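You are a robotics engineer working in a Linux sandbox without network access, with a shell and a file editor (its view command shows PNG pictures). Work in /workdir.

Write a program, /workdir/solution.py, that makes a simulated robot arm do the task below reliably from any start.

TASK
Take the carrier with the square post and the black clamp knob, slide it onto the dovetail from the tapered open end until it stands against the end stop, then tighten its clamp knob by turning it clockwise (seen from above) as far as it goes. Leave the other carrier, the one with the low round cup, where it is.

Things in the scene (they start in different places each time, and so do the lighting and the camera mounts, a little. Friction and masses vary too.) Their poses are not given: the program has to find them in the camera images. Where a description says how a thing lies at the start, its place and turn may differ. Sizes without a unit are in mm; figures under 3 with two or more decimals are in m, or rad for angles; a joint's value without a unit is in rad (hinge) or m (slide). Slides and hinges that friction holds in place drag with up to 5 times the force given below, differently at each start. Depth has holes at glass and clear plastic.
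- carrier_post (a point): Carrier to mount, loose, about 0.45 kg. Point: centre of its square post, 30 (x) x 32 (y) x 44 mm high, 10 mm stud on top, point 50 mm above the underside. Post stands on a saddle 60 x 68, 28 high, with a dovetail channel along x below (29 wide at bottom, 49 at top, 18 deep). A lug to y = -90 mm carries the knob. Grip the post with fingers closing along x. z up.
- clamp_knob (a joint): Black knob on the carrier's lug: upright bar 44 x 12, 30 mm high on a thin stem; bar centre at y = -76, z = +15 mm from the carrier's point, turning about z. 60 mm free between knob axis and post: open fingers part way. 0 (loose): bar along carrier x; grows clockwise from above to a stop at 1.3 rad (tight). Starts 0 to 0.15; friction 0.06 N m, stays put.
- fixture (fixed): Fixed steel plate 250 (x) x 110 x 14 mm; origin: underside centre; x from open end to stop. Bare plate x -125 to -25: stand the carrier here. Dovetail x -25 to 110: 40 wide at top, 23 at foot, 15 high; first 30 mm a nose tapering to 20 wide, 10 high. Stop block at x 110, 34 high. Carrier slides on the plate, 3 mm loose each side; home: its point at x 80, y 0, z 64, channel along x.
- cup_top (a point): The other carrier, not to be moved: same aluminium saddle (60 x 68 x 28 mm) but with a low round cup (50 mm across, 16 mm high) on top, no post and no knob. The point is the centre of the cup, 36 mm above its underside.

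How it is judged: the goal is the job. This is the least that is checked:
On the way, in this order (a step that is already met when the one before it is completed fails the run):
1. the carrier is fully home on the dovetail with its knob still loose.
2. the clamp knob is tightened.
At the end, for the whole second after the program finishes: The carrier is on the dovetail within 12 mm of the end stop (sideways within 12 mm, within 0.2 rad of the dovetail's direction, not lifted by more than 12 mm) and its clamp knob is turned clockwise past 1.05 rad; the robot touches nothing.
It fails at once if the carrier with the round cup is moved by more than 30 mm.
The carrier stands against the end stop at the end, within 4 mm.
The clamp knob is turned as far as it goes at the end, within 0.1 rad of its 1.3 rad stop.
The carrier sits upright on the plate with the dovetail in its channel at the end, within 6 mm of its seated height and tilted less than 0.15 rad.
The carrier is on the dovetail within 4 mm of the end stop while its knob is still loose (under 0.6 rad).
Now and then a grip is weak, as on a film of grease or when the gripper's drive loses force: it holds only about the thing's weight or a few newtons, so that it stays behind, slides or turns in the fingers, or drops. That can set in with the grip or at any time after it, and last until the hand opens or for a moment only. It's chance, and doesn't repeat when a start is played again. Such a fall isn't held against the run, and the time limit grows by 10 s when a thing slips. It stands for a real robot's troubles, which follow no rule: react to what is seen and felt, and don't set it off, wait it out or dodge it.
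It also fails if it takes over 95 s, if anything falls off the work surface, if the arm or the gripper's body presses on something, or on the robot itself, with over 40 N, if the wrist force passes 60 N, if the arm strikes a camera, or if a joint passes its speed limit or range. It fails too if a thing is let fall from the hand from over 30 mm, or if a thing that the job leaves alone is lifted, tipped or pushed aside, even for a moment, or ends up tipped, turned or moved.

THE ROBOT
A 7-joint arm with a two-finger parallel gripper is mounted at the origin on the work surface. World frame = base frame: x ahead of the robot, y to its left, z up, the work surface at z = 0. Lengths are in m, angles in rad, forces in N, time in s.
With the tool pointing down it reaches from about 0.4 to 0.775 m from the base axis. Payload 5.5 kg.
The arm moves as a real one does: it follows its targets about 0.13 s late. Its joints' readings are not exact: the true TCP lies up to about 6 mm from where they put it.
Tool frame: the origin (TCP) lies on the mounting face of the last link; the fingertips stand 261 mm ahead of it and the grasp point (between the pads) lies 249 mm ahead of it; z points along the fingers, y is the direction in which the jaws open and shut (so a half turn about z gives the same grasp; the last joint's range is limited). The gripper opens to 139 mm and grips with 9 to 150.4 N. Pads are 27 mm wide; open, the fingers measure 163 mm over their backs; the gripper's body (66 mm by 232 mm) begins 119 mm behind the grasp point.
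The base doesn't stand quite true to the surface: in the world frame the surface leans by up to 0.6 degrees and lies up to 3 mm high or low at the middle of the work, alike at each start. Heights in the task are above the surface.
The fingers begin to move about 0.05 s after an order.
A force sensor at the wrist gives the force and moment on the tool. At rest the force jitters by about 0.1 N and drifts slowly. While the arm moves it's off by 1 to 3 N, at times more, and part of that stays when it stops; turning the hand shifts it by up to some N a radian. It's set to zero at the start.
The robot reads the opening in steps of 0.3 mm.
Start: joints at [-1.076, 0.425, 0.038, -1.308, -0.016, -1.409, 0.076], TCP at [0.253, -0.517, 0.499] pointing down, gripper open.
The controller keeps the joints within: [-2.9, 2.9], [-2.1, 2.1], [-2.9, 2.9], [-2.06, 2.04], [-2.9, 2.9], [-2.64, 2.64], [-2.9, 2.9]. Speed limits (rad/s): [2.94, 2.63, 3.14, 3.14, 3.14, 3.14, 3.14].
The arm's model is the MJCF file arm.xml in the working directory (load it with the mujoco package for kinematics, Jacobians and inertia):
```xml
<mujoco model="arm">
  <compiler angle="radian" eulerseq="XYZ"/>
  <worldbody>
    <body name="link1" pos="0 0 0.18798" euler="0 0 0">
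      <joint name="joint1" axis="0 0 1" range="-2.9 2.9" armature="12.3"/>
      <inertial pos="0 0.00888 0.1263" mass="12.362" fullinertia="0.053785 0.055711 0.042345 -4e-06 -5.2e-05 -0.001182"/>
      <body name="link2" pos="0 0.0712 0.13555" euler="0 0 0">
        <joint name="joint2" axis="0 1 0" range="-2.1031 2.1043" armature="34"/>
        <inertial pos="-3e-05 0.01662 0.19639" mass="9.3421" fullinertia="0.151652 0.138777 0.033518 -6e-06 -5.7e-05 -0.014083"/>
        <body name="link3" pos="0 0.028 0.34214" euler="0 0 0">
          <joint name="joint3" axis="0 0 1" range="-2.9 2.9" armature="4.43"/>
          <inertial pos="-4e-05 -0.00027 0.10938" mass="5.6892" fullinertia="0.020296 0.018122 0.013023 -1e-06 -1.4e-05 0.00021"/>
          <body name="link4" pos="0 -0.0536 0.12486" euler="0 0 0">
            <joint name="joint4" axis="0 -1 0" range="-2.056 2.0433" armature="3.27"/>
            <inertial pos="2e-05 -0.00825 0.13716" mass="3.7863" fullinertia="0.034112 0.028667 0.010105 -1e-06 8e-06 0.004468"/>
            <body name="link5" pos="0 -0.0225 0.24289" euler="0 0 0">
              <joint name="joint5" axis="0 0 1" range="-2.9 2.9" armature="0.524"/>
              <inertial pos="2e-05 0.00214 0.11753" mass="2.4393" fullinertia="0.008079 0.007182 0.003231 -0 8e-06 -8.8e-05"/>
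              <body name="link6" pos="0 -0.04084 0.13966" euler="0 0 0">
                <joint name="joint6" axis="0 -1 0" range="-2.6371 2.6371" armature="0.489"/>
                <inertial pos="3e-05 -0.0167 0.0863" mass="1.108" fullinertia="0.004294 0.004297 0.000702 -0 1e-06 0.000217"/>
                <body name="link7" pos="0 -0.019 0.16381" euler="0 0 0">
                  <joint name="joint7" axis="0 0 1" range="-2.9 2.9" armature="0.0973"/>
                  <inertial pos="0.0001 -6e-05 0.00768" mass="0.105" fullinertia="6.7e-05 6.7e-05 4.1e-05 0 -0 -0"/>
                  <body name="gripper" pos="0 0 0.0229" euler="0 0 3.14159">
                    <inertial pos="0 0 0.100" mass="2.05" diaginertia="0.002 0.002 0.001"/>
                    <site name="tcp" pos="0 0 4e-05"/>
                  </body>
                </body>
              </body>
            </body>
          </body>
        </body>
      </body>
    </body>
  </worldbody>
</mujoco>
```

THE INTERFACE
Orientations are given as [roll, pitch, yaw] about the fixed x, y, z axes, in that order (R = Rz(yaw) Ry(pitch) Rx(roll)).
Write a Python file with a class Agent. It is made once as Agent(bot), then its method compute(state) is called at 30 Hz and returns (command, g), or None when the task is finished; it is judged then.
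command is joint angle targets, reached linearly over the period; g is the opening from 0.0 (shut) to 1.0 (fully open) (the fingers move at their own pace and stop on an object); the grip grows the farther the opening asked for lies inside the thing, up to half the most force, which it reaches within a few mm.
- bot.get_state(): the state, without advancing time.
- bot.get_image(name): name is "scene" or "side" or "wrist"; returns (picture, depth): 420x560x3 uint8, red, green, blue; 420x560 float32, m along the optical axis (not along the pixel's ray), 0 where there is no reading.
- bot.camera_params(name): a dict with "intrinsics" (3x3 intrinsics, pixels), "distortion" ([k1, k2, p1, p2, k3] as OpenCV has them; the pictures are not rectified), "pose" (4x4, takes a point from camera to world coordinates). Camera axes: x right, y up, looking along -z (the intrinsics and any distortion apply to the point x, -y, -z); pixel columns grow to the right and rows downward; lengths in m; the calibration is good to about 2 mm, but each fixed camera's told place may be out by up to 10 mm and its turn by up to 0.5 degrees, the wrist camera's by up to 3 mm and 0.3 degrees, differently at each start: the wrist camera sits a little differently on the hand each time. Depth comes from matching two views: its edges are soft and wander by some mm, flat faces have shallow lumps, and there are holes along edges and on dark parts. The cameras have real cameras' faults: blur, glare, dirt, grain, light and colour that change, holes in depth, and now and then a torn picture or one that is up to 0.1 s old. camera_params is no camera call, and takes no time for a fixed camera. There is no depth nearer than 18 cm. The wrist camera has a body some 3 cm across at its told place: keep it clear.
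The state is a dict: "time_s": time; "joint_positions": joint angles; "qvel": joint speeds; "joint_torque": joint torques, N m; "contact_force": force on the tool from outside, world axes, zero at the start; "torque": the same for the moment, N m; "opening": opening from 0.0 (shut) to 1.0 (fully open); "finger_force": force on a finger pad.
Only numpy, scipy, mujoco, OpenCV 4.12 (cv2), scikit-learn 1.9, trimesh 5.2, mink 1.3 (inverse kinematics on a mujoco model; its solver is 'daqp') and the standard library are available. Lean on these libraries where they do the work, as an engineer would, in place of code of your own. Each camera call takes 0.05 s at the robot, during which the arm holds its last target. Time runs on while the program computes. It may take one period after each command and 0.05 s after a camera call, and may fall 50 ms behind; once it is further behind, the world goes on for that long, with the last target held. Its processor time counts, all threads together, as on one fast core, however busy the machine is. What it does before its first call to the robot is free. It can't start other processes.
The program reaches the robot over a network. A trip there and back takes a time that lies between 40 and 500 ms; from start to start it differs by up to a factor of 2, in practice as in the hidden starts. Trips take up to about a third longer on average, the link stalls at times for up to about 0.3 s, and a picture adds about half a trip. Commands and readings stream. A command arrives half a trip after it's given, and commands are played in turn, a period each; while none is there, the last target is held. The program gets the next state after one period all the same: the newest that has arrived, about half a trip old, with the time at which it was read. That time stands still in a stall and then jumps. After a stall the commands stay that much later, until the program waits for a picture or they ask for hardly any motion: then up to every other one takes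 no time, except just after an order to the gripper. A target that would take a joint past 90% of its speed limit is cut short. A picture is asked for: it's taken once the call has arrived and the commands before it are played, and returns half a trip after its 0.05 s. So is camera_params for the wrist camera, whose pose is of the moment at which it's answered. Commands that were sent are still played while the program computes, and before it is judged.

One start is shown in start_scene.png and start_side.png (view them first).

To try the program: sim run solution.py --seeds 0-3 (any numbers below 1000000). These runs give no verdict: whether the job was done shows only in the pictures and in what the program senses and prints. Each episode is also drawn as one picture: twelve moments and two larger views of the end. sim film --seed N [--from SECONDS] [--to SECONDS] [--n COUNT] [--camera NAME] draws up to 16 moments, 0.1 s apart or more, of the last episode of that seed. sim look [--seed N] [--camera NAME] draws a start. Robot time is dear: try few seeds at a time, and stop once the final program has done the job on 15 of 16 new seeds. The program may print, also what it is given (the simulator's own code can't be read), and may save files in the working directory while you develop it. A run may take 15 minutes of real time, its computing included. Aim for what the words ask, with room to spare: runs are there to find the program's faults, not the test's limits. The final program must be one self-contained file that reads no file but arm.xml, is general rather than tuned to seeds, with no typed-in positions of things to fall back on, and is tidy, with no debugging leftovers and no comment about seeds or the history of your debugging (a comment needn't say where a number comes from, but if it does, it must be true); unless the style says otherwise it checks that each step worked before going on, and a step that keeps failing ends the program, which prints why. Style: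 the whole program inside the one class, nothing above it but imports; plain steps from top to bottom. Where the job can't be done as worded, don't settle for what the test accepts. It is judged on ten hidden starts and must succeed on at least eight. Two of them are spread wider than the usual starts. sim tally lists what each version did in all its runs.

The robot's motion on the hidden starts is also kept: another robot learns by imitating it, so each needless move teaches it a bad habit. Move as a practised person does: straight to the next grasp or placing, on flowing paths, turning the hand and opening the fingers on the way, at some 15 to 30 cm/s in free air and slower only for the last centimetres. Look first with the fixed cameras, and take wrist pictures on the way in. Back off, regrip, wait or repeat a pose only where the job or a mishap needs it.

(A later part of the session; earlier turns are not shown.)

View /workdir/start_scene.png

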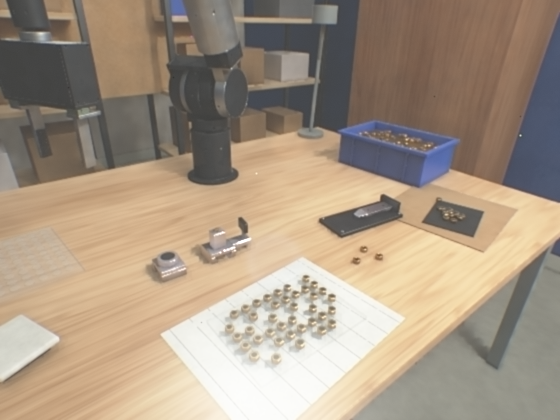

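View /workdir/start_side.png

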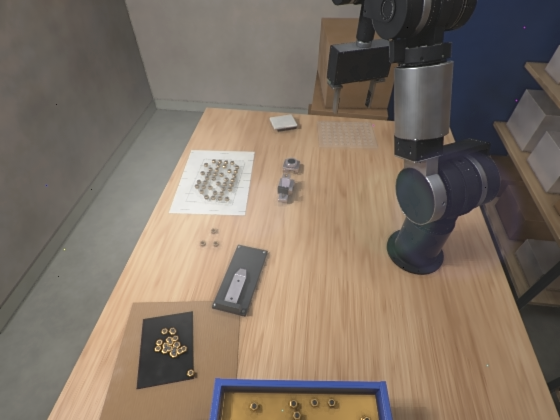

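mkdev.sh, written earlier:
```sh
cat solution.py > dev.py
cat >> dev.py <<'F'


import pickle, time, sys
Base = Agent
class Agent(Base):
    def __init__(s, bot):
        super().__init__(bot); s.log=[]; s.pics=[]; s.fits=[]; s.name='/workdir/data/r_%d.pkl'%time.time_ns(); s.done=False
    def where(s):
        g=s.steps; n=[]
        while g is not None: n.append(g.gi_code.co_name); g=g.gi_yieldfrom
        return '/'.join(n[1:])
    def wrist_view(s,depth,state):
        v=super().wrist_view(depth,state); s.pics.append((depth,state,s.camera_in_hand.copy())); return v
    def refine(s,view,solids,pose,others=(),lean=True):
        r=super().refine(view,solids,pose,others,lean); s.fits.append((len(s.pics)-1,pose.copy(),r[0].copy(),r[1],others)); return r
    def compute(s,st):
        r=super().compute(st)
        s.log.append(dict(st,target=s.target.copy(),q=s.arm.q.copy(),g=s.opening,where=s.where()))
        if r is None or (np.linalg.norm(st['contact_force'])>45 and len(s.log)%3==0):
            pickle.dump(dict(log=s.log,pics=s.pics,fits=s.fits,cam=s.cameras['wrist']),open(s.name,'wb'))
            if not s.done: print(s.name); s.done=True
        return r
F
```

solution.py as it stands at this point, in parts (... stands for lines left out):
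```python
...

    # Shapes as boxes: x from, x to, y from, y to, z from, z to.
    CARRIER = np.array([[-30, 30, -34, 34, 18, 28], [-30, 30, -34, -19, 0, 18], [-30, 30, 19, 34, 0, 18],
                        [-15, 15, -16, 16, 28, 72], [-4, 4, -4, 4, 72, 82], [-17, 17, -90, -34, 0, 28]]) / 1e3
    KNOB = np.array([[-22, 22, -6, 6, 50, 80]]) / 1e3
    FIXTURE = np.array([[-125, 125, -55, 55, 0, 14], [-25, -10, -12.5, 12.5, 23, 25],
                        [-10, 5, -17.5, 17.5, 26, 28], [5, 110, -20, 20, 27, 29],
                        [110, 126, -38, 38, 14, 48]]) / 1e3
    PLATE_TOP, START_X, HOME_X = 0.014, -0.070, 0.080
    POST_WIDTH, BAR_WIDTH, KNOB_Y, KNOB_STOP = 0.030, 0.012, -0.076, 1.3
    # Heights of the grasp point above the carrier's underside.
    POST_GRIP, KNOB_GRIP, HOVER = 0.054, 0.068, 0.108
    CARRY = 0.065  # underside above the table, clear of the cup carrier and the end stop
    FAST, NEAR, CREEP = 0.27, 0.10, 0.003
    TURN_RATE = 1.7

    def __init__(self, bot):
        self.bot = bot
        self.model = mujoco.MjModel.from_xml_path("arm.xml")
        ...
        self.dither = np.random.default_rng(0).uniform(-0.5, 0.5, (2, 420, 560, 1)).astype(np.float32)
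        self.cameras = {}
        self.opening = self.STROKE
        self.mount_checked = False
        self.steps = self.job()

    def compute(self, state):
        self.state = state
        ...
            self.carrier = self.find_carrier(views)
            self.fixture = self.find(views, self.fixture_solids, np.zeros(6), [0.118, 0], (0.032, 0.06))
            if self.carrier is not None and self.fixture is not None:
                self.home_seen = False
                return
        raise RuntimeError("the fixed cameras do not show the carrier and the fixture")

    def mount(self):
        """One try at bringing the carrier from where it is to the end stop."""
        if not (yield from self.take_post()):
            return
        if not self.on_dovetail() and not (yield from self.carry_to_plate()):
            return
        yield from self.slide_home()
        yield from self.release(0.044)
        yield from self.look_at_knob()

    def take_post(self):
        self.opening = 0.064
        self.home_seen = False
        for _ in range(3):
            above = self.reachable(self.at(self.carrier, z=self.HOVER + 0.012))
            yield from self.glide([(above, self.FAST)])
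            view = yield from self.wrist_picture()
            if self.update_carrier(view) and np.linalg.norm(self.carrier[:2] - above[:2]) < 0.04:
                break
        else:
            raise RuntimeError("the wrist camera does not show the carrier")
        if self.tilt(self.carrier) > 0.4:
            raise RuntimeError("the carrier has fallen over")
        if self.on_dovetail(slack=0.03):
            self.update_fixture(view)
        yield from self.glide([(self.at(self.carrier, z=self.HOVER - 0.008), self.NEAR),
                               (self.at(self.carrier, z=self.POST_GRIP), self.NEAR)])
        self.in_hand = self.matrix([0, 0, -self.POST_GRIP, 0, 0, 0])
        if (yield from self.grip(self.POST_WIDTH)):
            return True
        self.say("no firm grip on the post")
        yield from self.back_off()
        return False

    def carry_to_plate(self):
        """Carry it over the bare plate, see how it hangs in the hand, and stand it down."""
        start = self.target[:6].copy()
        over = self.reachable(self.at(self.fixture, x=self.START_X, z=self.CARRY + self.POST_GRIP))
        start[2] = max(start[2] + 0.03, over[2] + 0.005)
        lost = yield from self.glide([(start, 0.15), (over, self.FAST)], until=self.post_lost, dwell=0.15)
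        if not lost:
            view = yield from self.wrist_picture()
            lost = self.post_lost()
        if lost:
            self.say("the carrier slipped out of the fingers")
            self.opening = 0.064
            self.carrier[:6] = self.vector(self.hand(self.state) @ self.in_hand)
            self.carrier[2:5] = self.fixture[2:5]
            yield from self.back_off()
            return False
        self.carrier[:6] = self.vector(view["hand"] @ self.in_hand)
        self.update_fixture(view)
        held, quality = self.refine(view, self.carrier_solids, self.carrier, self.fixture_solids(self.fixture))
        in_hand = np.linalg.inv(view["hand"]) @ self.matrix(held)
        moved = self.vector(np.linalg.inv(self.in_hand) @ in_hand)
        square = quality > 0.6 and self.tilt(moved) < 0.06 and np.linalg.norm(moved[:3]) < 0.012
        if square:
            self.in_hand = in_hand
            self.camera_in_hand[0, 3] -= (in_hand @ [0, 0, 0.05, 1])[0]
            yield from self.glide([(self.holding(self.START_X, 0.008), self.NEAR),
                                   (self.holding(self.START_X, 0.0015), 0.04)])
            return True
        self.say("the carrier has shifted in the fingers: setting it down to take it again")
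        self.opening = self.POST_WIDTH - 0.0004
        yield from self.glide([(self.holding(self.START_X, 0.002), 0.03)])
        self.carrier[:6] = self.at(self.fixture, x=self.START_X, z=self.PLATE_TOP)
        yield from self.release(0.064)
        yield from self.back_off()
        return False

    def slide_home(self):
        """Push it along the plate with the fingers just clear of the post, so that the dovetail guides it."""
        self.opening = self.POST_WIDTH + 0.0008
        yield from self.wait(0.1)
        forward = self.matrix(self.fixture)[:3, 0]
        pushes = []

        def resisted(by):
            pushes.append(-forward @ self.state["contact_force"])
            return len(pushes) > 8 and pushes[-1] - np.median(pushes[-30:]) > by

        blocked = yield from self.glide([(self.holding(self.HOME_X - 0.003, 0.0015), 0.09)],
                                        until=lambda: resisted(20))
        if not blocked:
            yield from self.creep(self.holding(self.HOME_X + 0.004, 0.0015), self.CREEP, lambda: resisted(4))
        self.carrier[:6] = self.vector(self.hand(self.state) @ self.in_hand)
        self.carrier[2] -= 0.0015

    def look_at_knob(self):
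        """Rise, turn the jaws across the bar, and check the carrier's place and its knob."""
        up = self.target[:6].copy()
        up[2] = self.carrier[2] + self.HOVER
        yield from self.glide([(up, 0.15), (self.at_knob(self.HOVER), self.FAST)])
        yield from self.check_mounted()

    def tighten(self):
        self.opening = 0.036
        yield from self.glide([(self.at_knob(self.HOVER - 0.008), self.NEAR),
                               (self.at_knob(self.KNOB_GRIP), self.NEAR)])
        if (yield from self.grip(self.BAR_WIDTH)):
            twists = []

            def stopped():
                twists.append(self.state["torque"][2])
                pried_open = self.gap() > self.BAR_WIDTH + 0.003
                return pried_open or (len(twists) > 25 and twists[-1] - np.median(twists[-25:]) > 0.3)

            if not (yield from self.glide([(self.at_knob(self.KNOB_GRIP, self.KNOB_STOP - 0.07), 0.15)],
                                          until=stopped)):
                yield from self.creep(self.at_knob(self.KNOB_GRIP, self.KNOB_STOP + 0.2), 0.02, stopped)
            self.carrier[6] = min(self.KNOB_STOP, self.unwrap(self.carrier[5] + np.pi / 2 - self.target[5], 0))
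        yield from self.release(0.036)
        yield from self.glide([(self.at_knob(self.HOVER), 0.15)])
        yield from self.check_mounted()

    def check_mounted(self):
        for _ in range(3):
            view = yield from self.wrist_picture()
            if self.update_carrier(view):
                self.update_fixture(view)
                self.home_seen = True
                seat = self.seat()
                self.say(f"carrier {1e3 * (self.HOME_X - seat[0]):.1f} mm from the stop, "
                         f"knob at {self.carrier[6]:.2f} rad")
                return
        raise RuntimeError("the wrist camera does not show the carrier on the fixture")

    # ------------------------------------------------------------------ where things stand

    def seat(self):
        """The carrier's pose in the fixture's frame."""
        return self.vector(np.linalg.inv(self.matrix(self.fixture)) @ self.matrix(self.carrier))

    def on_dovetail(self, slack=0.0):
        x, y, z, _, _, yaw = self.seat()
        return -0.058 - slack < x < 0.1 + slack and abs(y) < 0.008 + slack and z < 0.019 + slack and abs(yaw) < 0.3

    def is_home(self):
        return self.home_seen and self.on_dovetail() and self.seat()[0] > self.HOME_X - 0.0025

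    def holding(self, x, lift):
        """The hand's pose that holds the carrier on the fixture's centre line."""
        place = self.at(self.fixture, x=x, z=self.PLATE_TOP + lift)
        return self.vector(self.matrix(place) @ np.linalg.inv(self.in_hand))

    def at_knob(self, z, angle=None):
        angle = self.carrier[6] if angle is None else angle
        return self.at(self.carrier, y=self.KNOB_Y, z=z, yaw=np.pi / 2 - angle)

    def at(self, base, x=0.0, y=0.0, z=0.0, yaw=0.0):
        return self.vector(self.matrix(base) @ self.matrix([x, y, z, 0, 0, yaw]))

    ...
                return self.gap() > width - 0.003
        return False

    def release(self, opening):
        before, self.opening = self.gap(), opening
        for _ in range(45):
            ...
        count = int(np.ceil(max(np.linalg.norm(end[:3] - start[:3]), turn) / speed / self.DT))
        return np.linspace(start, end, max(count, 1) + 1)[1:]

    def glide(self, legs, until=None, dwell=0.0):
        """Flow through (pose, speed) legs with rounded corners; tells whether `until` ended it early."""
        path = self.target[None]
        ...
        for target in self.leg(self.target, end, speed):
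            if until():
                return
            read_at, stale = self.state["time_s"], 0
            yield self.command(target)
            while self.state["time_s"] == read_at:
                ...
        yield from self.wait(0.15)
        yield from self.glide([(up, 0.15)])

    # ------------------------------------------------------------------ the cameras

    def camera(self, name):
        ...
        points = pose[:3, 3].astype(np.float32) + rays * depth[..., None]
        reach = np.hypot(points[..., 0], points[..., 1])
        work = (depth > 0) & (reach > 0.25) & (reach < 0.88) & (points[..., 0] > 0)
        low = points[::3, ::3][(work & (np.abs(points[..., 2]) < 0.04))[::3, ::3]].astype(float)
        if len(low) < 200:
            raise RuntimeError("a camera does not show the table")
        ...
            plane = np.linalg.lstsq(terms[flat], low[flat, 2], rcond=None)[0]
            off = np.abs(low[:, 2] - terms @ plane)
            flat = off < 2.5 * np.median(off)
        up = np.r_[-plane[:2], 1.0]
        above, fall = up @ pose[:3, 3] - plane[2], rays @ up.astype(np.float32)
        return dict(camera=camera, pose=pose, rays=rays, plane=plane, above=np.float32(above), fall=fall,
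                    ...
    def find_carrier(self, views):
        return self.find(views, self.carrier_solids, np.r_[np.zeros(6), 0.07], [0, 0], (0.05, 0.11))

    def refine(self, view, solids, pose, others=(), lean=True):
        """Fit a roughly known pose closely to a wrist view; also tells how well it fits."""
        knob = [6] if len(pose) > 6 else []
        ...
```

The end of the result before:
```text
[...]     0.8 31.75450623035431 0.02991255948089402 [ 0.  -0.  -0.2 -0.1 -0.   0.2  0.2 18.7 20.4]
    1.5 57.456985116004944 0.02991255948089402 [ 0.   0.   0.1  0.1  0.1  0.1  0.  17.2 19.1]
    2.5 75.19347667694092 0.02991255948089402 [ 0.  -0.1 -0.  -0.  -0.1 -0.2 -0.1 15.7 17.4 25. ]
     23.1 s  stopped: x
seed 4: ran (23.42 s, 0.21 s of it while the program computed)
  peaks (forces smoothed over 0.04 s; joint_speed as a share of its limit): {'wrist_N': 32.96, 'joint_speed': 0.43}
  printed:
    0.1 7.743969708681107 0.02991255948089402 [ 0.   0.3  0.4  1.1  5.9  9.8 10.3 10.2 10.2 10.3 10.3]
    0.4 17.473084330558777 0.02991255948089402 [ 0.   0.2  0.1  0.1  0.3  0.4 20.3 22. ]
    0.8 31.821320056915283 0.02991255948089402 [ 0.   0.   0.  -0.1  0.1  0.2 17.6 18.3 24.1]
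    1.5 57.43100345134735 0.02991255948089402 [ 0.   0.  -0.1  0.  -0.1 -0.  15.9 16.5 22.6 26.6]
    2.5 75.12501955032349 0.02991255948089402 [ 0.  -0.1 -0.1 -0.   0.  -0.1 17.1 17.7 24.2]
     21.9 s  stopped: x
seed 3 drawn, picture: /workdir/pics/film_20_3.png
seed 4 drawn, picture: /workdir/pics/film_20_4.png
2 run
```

```bash
cd /workdir; cat > ed.py <<'E'
s=open('solution.py').read()
def rep(a,b):
    global s
    assert s.count(a)==1,a; s=s.replace(a,b)
def between(a,b,new):
    global s
    i=s.index(a); j=s.index(b,i) if b else len(s); s=s[:i]+new+s[j:]
rep("[-17, 17, -90, -34, 0, 28]","[-17, 17, -90, -34, 14, 28]")
rep("[-22, 22, -6, 6, 50, 80]","[-21.5, 21.5, -6, 6, 50, 80]")
rep("[110, 126, -38","[110, 125, -38")
between("    FAST, NEAR","    def __init__",'''    FAST, NEAR = 0.27, 0.10
    TURN_RATE = 1.7  # rad/s that go with FAST

    # Openings of the jaws.
    WIDE, PART_WAY = 0.064, 0.044
    LIGHT = POST_WIDTH - 0.0003  # still carries the post, but lets it slide at under 30 N
    LOOSE = POST_WIDTH + 0.0008
    GOOD_FIT = 0.5

''')
rep("        self.mount_checked = False\n","        self.mount_checked = False\n        self.seat_seen = False\n")
rep("                self.home_seen = False\n                return","                return")
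between("    def mount(self)","    # ------------------------------------------------------------------ where things",'''    def mount(self):
        """One try at bringing the carrier from where it is to the end stop."""
        self.seat_seen = False
        yield from self.look_at_post()
        if not (yield from self.take_post()):
            return
        if not self.in_line():
            if not (yield from self.carry()) or not (yield from self.stand_on_plate()):
                return
        yield from self.slide_home()
        up = self.raised(self.carrier[2] + self.HOVER)
        yield from self.glide([(up, 0.15), (self.at_knob(self.HOVER), self.FAST)])
        yield from self.check_seat()

    def look_at_post(self):
        """Come to just above the post and measure the carrier with the wrist camera."""
        self.opening = self.WIDE
        for _ in range(4):
            above = self.at(self.carrier, z=self.HOVER + 0.012)
            yield from self.glide([(self.reachable(above), self.FAST)])
            view = yield from self.wrist_picture()
            if not self.update_carrier(view):
                found = self.find_carrier([self.picture("scene"), self.picture("side")])
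                self.carrier = self.carrier if found is None else found
            elif self.tilt(self.carrier) > 0.45:
                raise RuntimeError("the carrier has fallen over")
            elif np.linalg.norm(self.carrier[:2] - above[:2]) < 0.05:
                if self.over_plate():
                    self.update_fixture(view)
                return
        raise RuntimeError("the wrist camera does not show the carrier standing upright")

    def take_post(self):
        grasp = self.at(self.carrier, z=self.POST_GRIP)
        yield from self.glide([(self.at(self.carrier, z=self.HOVER - 0.006), 0.15), (grasp, self.NEAR)])
        if (yield from self.grip(self.POST_WIDTH)):
            return True
        self.say("no firm grip on the post")
        yield from self.back_off()
        return False

    def carry(self):
        """Bring the carrier to just above the bare plate; tells whether it is still in the hand."""
        low = self.reachable(self.at(self.fixture, x=self.START_X, z=self.PLATE_TOP + 0.025 + self.POST_GRIP))
        high = low.copy()
        high[2] = self.fixture[2] + self.CARRY + self.POST_GRIP
        if np.linalg.norm(low[:2] - self.target[:2]) < 0.03 and self.carrier[2] < self.fixture[2] + 0.02:
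            legs = [(self.raised(low[2]), 0.15), (low, self.NEAR)]
        else:
            legs = [(self.raised(max(high[2], self.target[2] + 0.03)), 0.18), (high, self.FAST), (low, 0.12)]
        if (yield from self.glide(legs, until=self.post_lost)):
            yield from self.dropped()
            return False
        return True

    def stand_on_plate(self):
        """Lower the carrier in line with the dovetail, allowing for how it hangs in the hand."""
        self.opening = self.LIGHT
        view = yield from self.wrist_picture()
        if self.post_lost() or self.state["finger_force"] < 0.3:
            yield from self.dropped()
            return False
        as_gripped = self.at(self.vector(view["hand"]), z=-self.POST_GRIP)
        self.carrier[:6] = as_gripped
        self.update_fixture(view)
        held, quality = self.refine(view, self.carrier_solids, self.carrier, self.fixture_solids(self.fixture))
        if quality < self.GOOD_FIT or self.tilt(held) > 0.12:
            self.say("the carrier has turned in the fingers")
            held = as_gripped
        place = self.at(self.fixture, x=self.START_X, z=self.PLATE_TOP + 0.0007)
        hand = self.matrix(place) @ np.linalg.inv(self.matrix(held)) @ view["hand"]
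        yield from self.glide([(self.vector(hand), 0.07)])

        self.opening = self.LOOSE
        self.carrier[:6] = place
        view = yield from self.wrist_picture()
        if self.update_carrier(view):
            self.update_fixture(view)
            post = np.linalg.inv(view["hand"]) @ self.matrix(self.carrier) @ [0, 0, self.POST_GRIP, 1]
            if self.in_line() and np.linalg.norm(post[:3]) < 0.008:
                return True
        self.say("the carrier does not stand in line with the dovetail: taking it again")
        yield from self.back_off()
        return False

    def slide_home(self):
        """Push the carrier to the stop with the fingers loose on the post, so that the dovetail guides it."""
        self.opening = self.LOOSE
        forward, travel = self.matrix(self.fixture)[:3, 0], self.HOME_X - self.seat()[0]
        home = np.r_[self.target[:3] + travel * forward, self.target[3:5], self.fixture[5]]
        ahead = np.r_[forward, 0, 0, 0]
        pushes = []

        def resisted(by):
            pushes.append(-forward @ self.state["contact_force"])
            return pushes[-1] - np.median(pushes[-45:]) > by or self.gap() > self.LOOSE + 0.003

        if not (yield from self.glide([(home - 0.002 * ahead, self.NEAR)], until=lambda: resisted(12))):
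            yield from self.creep(home + 0.007 * ahead, 0.006, until=lambda: resisted(4))
        travelled = self.HOME_X - max(0.0, forward @ (home[:3] - self.hand(self.state)[:3, 3]))
        self.carrier[:6] = self.at(self.fixture, x=travelled, z=self.PLATE_TOP)
        yield from self.release()

    def tighten(self):
        """Turn the knob until it is felt to stop, then withdraw to where the camera sees the result."""
        self.opening = self.PART_WAY
        yield from self.glide([(self.at_knob(self.HOVER - 0.006), 0.15), (self.at_knob(self.KNOB_GRIP), self.NEAR)])
        untwisted = self.state["torque"][2]

        def stopped():
            return self.state["torque"][2] - untwisted > 0.5 or self.gap() > self.BAR_WIDTH + 0.003

        if (yield from self.grip(self.BAR_WIDTH)):
            nearly = max(self.KNOB_STOP - 0.04, self.carrier[6])
            if not (yield from self.glide([(self.at_knob(self.KNOB_GRIP, nearly), 0.16)], until=stopped)):
                yield from self.creep(self.at_knob(self.KNOB_GRIP, self.KNOB_STOP + 0.2), 0.016, until=stopped)
        else:
            self.say("no firm grip on the knob")
        yield from self.release()
        up = self.raised(self.carrier[2] + self.HOVER)
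        away = np.r_[self.at(self.carrier, y=-0.02, z=self.HOVER + 0.02)[:3], up[3:]]
        yield from self.glide([(up, 0.15), (away, 0.2)])
        yield from self.check_seat()

    def check_seat(self):
        """Measure carrier and fixture in one picture."""
        for _ in range(3):
            view = yield from self.wrist_picture()
            if self.update_carrier(view):
                self.update_fixture(view, free=[0, 1, 2])
                self.seat_seen = True
                self.say(f"carrier {1e3 * (self.HOME_X - self.seat()[0]):.1f} mm from the stop, "
                         f"knob at {self.carrier[6]:.2f} rad")
                return
        raise RuntimeError("the wrist camera does not show the carrier on the fixture")

    def dropped(self):
        self.say("the carrier slipped out of the fingers")
        self.carrier[:6] = self.vector(self.hand(self.state))
        self.carrier[2:5] = self.fixture[2:5]
        self.carrier[2] += self.PLATE_TOP * self.over_plate()
        yield from self.back_off()

    def back_off(self):
        """Open the fingers and rise clear of the post."""
        yield from self.release(self.WIDE)
        if self.target[2] < self.carrier[2] + self.HOVER:
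            yield from self.glide([(self.raised(self.carrier[2] + self.HOVER + 0.012), 0.15)])

''')
between("    def on_dovetail","    def at_knob",'''    def over_plate(self):
        return bool((np.abs(self.seat()[:2]) < [0.125, 0.055]).all())

    def in_line(self):
        """Whether the carrier stands on the plate, either on the dovetail or squarely before its nose."""
        seat = self.seat()
        aside, askew = (0.008, 0.25) if seat[0] > -0.055 else (0.004, 0.08)
        upright = abs(seat[2] - self.PLATE_TOP) < 0.004 and self.tilt(seat) < 0.08
        return upright and self.over_plate() and abs(seat[1]) < aside and abs(seat[5]) < askew

    def is_home(self):
        return self.seat_seen and self.in_line() and self.seat()[0] > self.HOME_X - 0.0028

    def raised(self, z):
        return np.r_[self.target[:2], z, self.target[3:6]]

''')
rep("def release(self, opening):","def release(self, opening=PART_WAY):")
rep(", until=None, dwell=0.0",", until=None")
between("            read_at, stale","    # ------------------------------------------------------------------ the cameras",'''            read_at = self.state["time_s"]
            yield self.command(target)
            while self.state["time_s"] == read_at:
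                yield self.command(target)

''')
between("        low = points[::3","        up = np.r_[-plane",'''        whole = cv2.erode((work & (np.abs(points[..., 2]) < 0.04)).astype(np.uint8), np.ones((3, 3))) > 0
        low = cv2.blur(points, (3, 3))[::5, ::5][whole[::5, ::5]].astype(float)
        if len(low) < 100:
            raise RuntimeError("a camera does not show the table")
        terms = np.c_[low[:, :2], np.ones(len(low))]
        triples = np.random.default_rng(0).integers(len(low), size=(80, 3))
        planes = (np.linalg.pinv(terms[triples]) @ low[triples, 2:])[..., 0]
        plane = planes[np.percentile(np.abs(planes @ terms.T - low[:, 2]), 35, axis=1).argmin()]
        for _ in range(3):
            off = np.abs(low[:, 2] - terms @ plane)
            flat = off < 3 * np.percentile(off, 35)
            plane = np.linalg.lstsq(terms[flat], low[flat, 2], rcond=None)[0]
''')
between("    def refine(",None,'''    def refine(self, view, solids, pose, others, free=range(7)):
        """Fit a roughly known pose closely to a wrist view; also tells how well it fits."""
        free = [k for k in free if k < len(pose)]
        window = self.window(view, solids(pose), 30, 4, others)
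        pose = self.fit(window, solids, pose, [k for k in free if k in (0, 1, 2, 5)], 0.003, 1.5, 0.005)
        if 6 in free:
            turned = [np.r_[pose[:6], angle] for angle in np.linspace(0, self.KNOB_STOP, 6)]
            pose = max(turned, key=lambda option: self.match(window, solids(option), 0.015))
        pose = self.fit(window, solids, pose, free, 0.002, 1.0, 0.003)
        window = self.window(view, solids(pose), 8, 2, others)
        pose = self.fit(window, solids, pose, free, 0.0007, 0.6, 0.0007)
        return pose, self.match(window, solids(pose), 0.005)

    def update_carrier(self, view):
        """Measure the carrier near where it is expected, or else wherever this view shows it."""
        fixture = self.fixture_solids(self.on_table(view, self.fixture))
        guess = self.on_table(view, self.carrier)
        guess[2] += self.PLATE_TOP * self.over_plate()
        pose, quality = self.refine(view, self.carrier_solids, guess, fixture)
        if quality < self.GOOD_FIT:
            guess = self.find_carrier([view])
            if guess is not None:
                pose, quality = self.refine(view, self.carrier_solids, guess, fixture)
        if quality >= self.GOOD_FIT:
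            self.carrier = pose
        return quality >= self.GOOD_FIT

    def update_fixture(self, view, free=range(6)):
        """Measure the fixture; a view that shows little of it corrects only the free entries."""
        guess = self.on_table(view, self.fixture) if 3 in free else self.fixture
        pose, quality = self.refine(view, self.fixture_solids, guess, self.carrier_solids(self.carrier), free)
        if quality < 0.35:
            raise RuntimeError("the wrist camera does not show the fixture where it is expected")
        self.fixture = pose
''')
open('solution.py','w').write(s)
E
python ed.py; sed -i 's/others=(),lean=True/others,free=range(7)/; s/others,lean)/others,free)/' mkdev.sh; sh mkdev.sh; sim run dev.py --seeds 3-6; python pl.py 4
```

View /workdir/o.png

View /workdir/o2.png

```text
seed 3: ran (24.67 s, 0.57 s of it while the program computed)
  peaks (forces smoothed over 0.04 s; joint_speed as a share of its limit): {'wrist_N': 17.4, 'joint_speed': 0.56}
  printed:
     17.0 s  carrier -1.2 mm from the stop, knob at 0.08 rad
     23.1 s  carrier 0.8 mm from the stop, knob at 1.29 rad
     23.1 s  done: the carrier is at the end stop and its knob is tight
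    /workdir/data/r_1799214116549123779.pkl
seed 4: ran (21.93 s, 0.51 s of it while the program computed)
  peaks (forces smoothed over 0.04 s; joint_speed as a share of its limit): {'wrist_N': 10.73, 'joint_speed': 0.56}
  printed:
     15.1 s  carrier -0.6 mm from the stop, knob at 0.09 rad
     20.4 s  carrier 0.7 mm from the stop, knob at 1.26 rad
     20.4 s  done: the carrier is at the end stop and its knob is tight
    /workdir/data/r_1799214116551979051.pkl
seed 5: ran (22.97 s, 0.48 s of it while the program computed)
  peaks (forces smoothed over 0.04 s; joint_speed as a share of its limit): {'wrist_N': 11.54, 'joint_speed': 0.54}
  printed:
     15.6 s  carrier -1.1 mm from the stop, knob at 0.14 rad
     21.4 s  carrier 1.7 mm from the stop, knob at 1.26 rad
     21.4 s  done: the carrier is at the end stop and its knob is tight
    /workdir/data/r_1799214116550297209.pkl
seed 6: ran (23.42 s, 0.55 s of it while the program computed)
  peaks (forces smoothed over 0.04 s; joint_speed as a share of its limit): {'wrist_N': 12.02, 'joint_speed': 0.54}
  printed:
     15.8 s  carrier -1.3 mm from the stop, knob at 0.14 rad
     21.9 s  carrier 1.8 mm from the stop, knob at 1.33 rad
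     21.9 s  done: the carrier is at the end stop and its knob is tight
    /workdir/data/r_1799214116569314993.pkl
seed 3 drawn, picture: /workdir/pics/film_24_3.png
seed 4 drawn, picture: /workdir/pics/film_24_4.png
seed 5 drawn, picture: /workdir/pics/film_24_5.png
seed 6 drawn, picture: /workdir/pics/film_24_6.png
4 run
data/r_1799214116549123779.pkl
0 4.3 car [ 483.6 -350.9   -1.9    1.2  -17.2 2726.    65.7] d [ -4.6   1.7  -0.1  -1.6   0.3 -12.8  -4.3] q 0.81
1 9.6 fix [ 393.1  179.6    0.2   13.6   -0.3 1616.8] d [ -5.5  -4.6   0.1   0.1   0.  -21.7] q 0.88
1 9.6 car [ 403.7  113.8   39.4    3.6    2.9 1638.2  100.1] d [ 0.2 -0.1  0.4  3.6  2.9  1.  34.4] q 0.78
2 11.2 car [ 395.7  109.7   14.3   15.     2.3 1610.2   81.9] d [-0.8 -0.  -0.1  1.9  2.7 -6.6 16.2] q 0.79
2 11.2 fix [ 393.2  179.7    0.4   12.4   -0.8 1618.4] d [ 0.1  0.1 -0.  -0.7 -0.4  1.6] q 0.90
3 17.0 car [ 389.2  258.3   13.8   13.3   -0.  1613.2   83.5] d [-0.4 -1.1 -0.2 -2.4 -7.9 -5.2  1.6] q 0.78
3 17.0 fix [ 394.4  177.3   -0.2   12.4   -0.8 1618.4] d [ 1.2 -2.4 -0.6  0.   0.   0. ] q 0.56
4 23.1 car [ 388.4  255.9   11.8   16.     5.4 1589.6 1291. ] d [  -0.8   -2.4   -0.2    0.2   -1.1  -23.6 1207.5] q 0.78
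4 23.1 fix [ 392.3  176.8   -1.3   12.4   -0.8 1618.4] d [-2.1 -0.5 -1.1  0.   0.   0. ] q 0.81
data/r_1799214116550297209.pkl
0 4.2 car [ 380.  -172.1   -4.8   -2.3   10.5 -302.3  157.5] d [-5.2  7.3  0.1 -1.7 -4.  -9.6 87.5] q 0.82
1 8.5 fix [ 608.9   56.6   -6.4   14.1    2.6 1441.4] d [ -7.7   3.9   0.2  -0.2  -0.2 -12.4] q 0.90
1 8.5 car [ 608.4  -17.1   40.9   -0.3    4.9 1458.5  160.3] d [-0.1 -0.1  1.4  0.4  5.   5.   2.8] q 0.79
2 10.1 car [ 599.7  -12.6    8.8   14.1    1.7 1433.1  143.6] d [ -0.4   0.2   0.1   1.2  -1.7  -8.3 -13.8] q 0.82
2 10.1 fix [ 608.9   56.    -5.5   14.1    2.5 1438.6] d [ 0.  -0.6  0.1  1.2 -0.9 -2.8] q 0.91
3 15.6 car [ 619.4  134.     8.8   17.4   -7.4 1433.2  141.2] d [ -0.2  -0.7   0.2   3.9 -13.9  -5.5  -2.4] q 0.78
3 15.6 fix [ 609.5   53.5   -5.2   14.1    2.5 1438.6] d [ 0.6 -2.6  0.2  0.   0.   0. ] q 0.51
4 21.4 car [ 617.7  131.7    4.4   18.8   16.9 1409.6 1259.7] d [  -1.7   -2.3    0.1    0.5    8.3  -23.6 1118.4] q 0.80
4 21.4 fix [ 606.    54.2   -9.    14.1    2.5 1438.6] d [-3.5  0.8 -3.8  0.   0.   0. ] q 0.81
data/r_1799214116551979051.pkl
0 3.4 car [ 461.2 -354.9   -8.1    5.3  -25.7 2571.8  121.3] d [ -2.6   2.6   0.2   0.3  -9.8 -11.8  51.3] q 0.83
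1 8.6 fix [ 635.6  170.5   -8.1   12.8    4.7 1323.8] d [-3.3  0.9  0.3  0.6 -0.6  6.5] q 0.92
1 8.6 car [ 622.4  101.9   41.3    0.4    3.8 1310.   134.1] d [ 0.6 -0.   1.4  1.6  4.5 -7.2 12.8] q 0.81
2 10.0 car [ 618.3  103.     6.7   12.2    3.5 1317.2  117. ] d [-0.5  0.3  0.3 -0.8 -1.4 -6.6 -4.3] q 0.83
2 10.0 fix [ 635.4  170.8   -7.8   13.7    4.6 1320.3] d [-0.3  0.2  0.2  0.7 -0.3 -3.5] q 0.91
3 15.1 car [ 654.8  246.6    6.5   10.2   -6.  1315.6   91.7] d [ -0.5  -1.2   0.3  -1.6 -16.7  -4.7 -25.4] q 0.78
3 15.1 fix [ 636.3  168.1   -7.1   13.7    4.6 1320.3] d [ 1.  -2.7  0.7  0.   0.   0. ] q 0.56
4 20.4 car [ 652.5  244.9    1.1   22.3    6.2 1293.  1263.2] d [  -2.3   -1.7    0.5    4.8   -5.2  -22.6 1171.5] q 0.76
4 20.4 fix [ 633.5  167.9  -12.2   13.7    4.6 1320.3] d [-2.8 -0.2 -5.1  0.   0.   0. ] q 0.82
data/r_1799214116569314993.pkl
0 4.0 car [ 442.  -259.5   -0.5   11.6    0.2 1240.6  170.8] d [ -9.   -1.9  -0.1  -4.5   1.   65.4 100.8] q 0.81
1 8.7 fix [ 558.3  122.5   -0.2   13.6    1.4 1494.4] d [ -7.7  -2.1   0.1  -1.    0.5 -21.9] q 0.88
1 8.7 car [ 562.8   54.6   39.9    3.7    3.6 1513.9  158. ] d [  0.4   0.2   0.6   4.3   3.6  -2.1 -12.7] q 0.78
2 10.2 car [ 552.5   52.8   13.7   14.9    1.6 1498.1  145.7] d [ -0.6   0.1  -0.1   0.4   0.6   3.7 -25.1] q 0.79
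2 10.2 fix [ 558.5  122.6   -0.3   13.4    0.4 1494.7] d [ 0.2  0.1 -0.  -1.  -0.7  0.3] q 0.89
3 15.8 car [ 564.2  200.7   13.4   13.    -4.  1490.8  138. ] d [ -0.5  -1.6  -0.3  -2.5 -12.4  -4.   -7.7] q 0.76
3 15.8 fix [ 559.8  119.5   -0.5   13.4    0.4 1494.7] d [ 1.3 -3.1 -0.3  0.   0.   0. ] q 0.54
4 21.9 car [ 561.5  198.2    8.4   16.4   18.6 1467.1 1326.6] d [  -2.7   -2.5   -0.3   -4.6   11.1  -23.7 1188.6] q 0.76
4 21.9 fix [ 555.3  120.3   -4.6   13.4    0.4 1494.7] d [-4.5  0.8 -4.1  0.   0.   0. ] q 0.80
```

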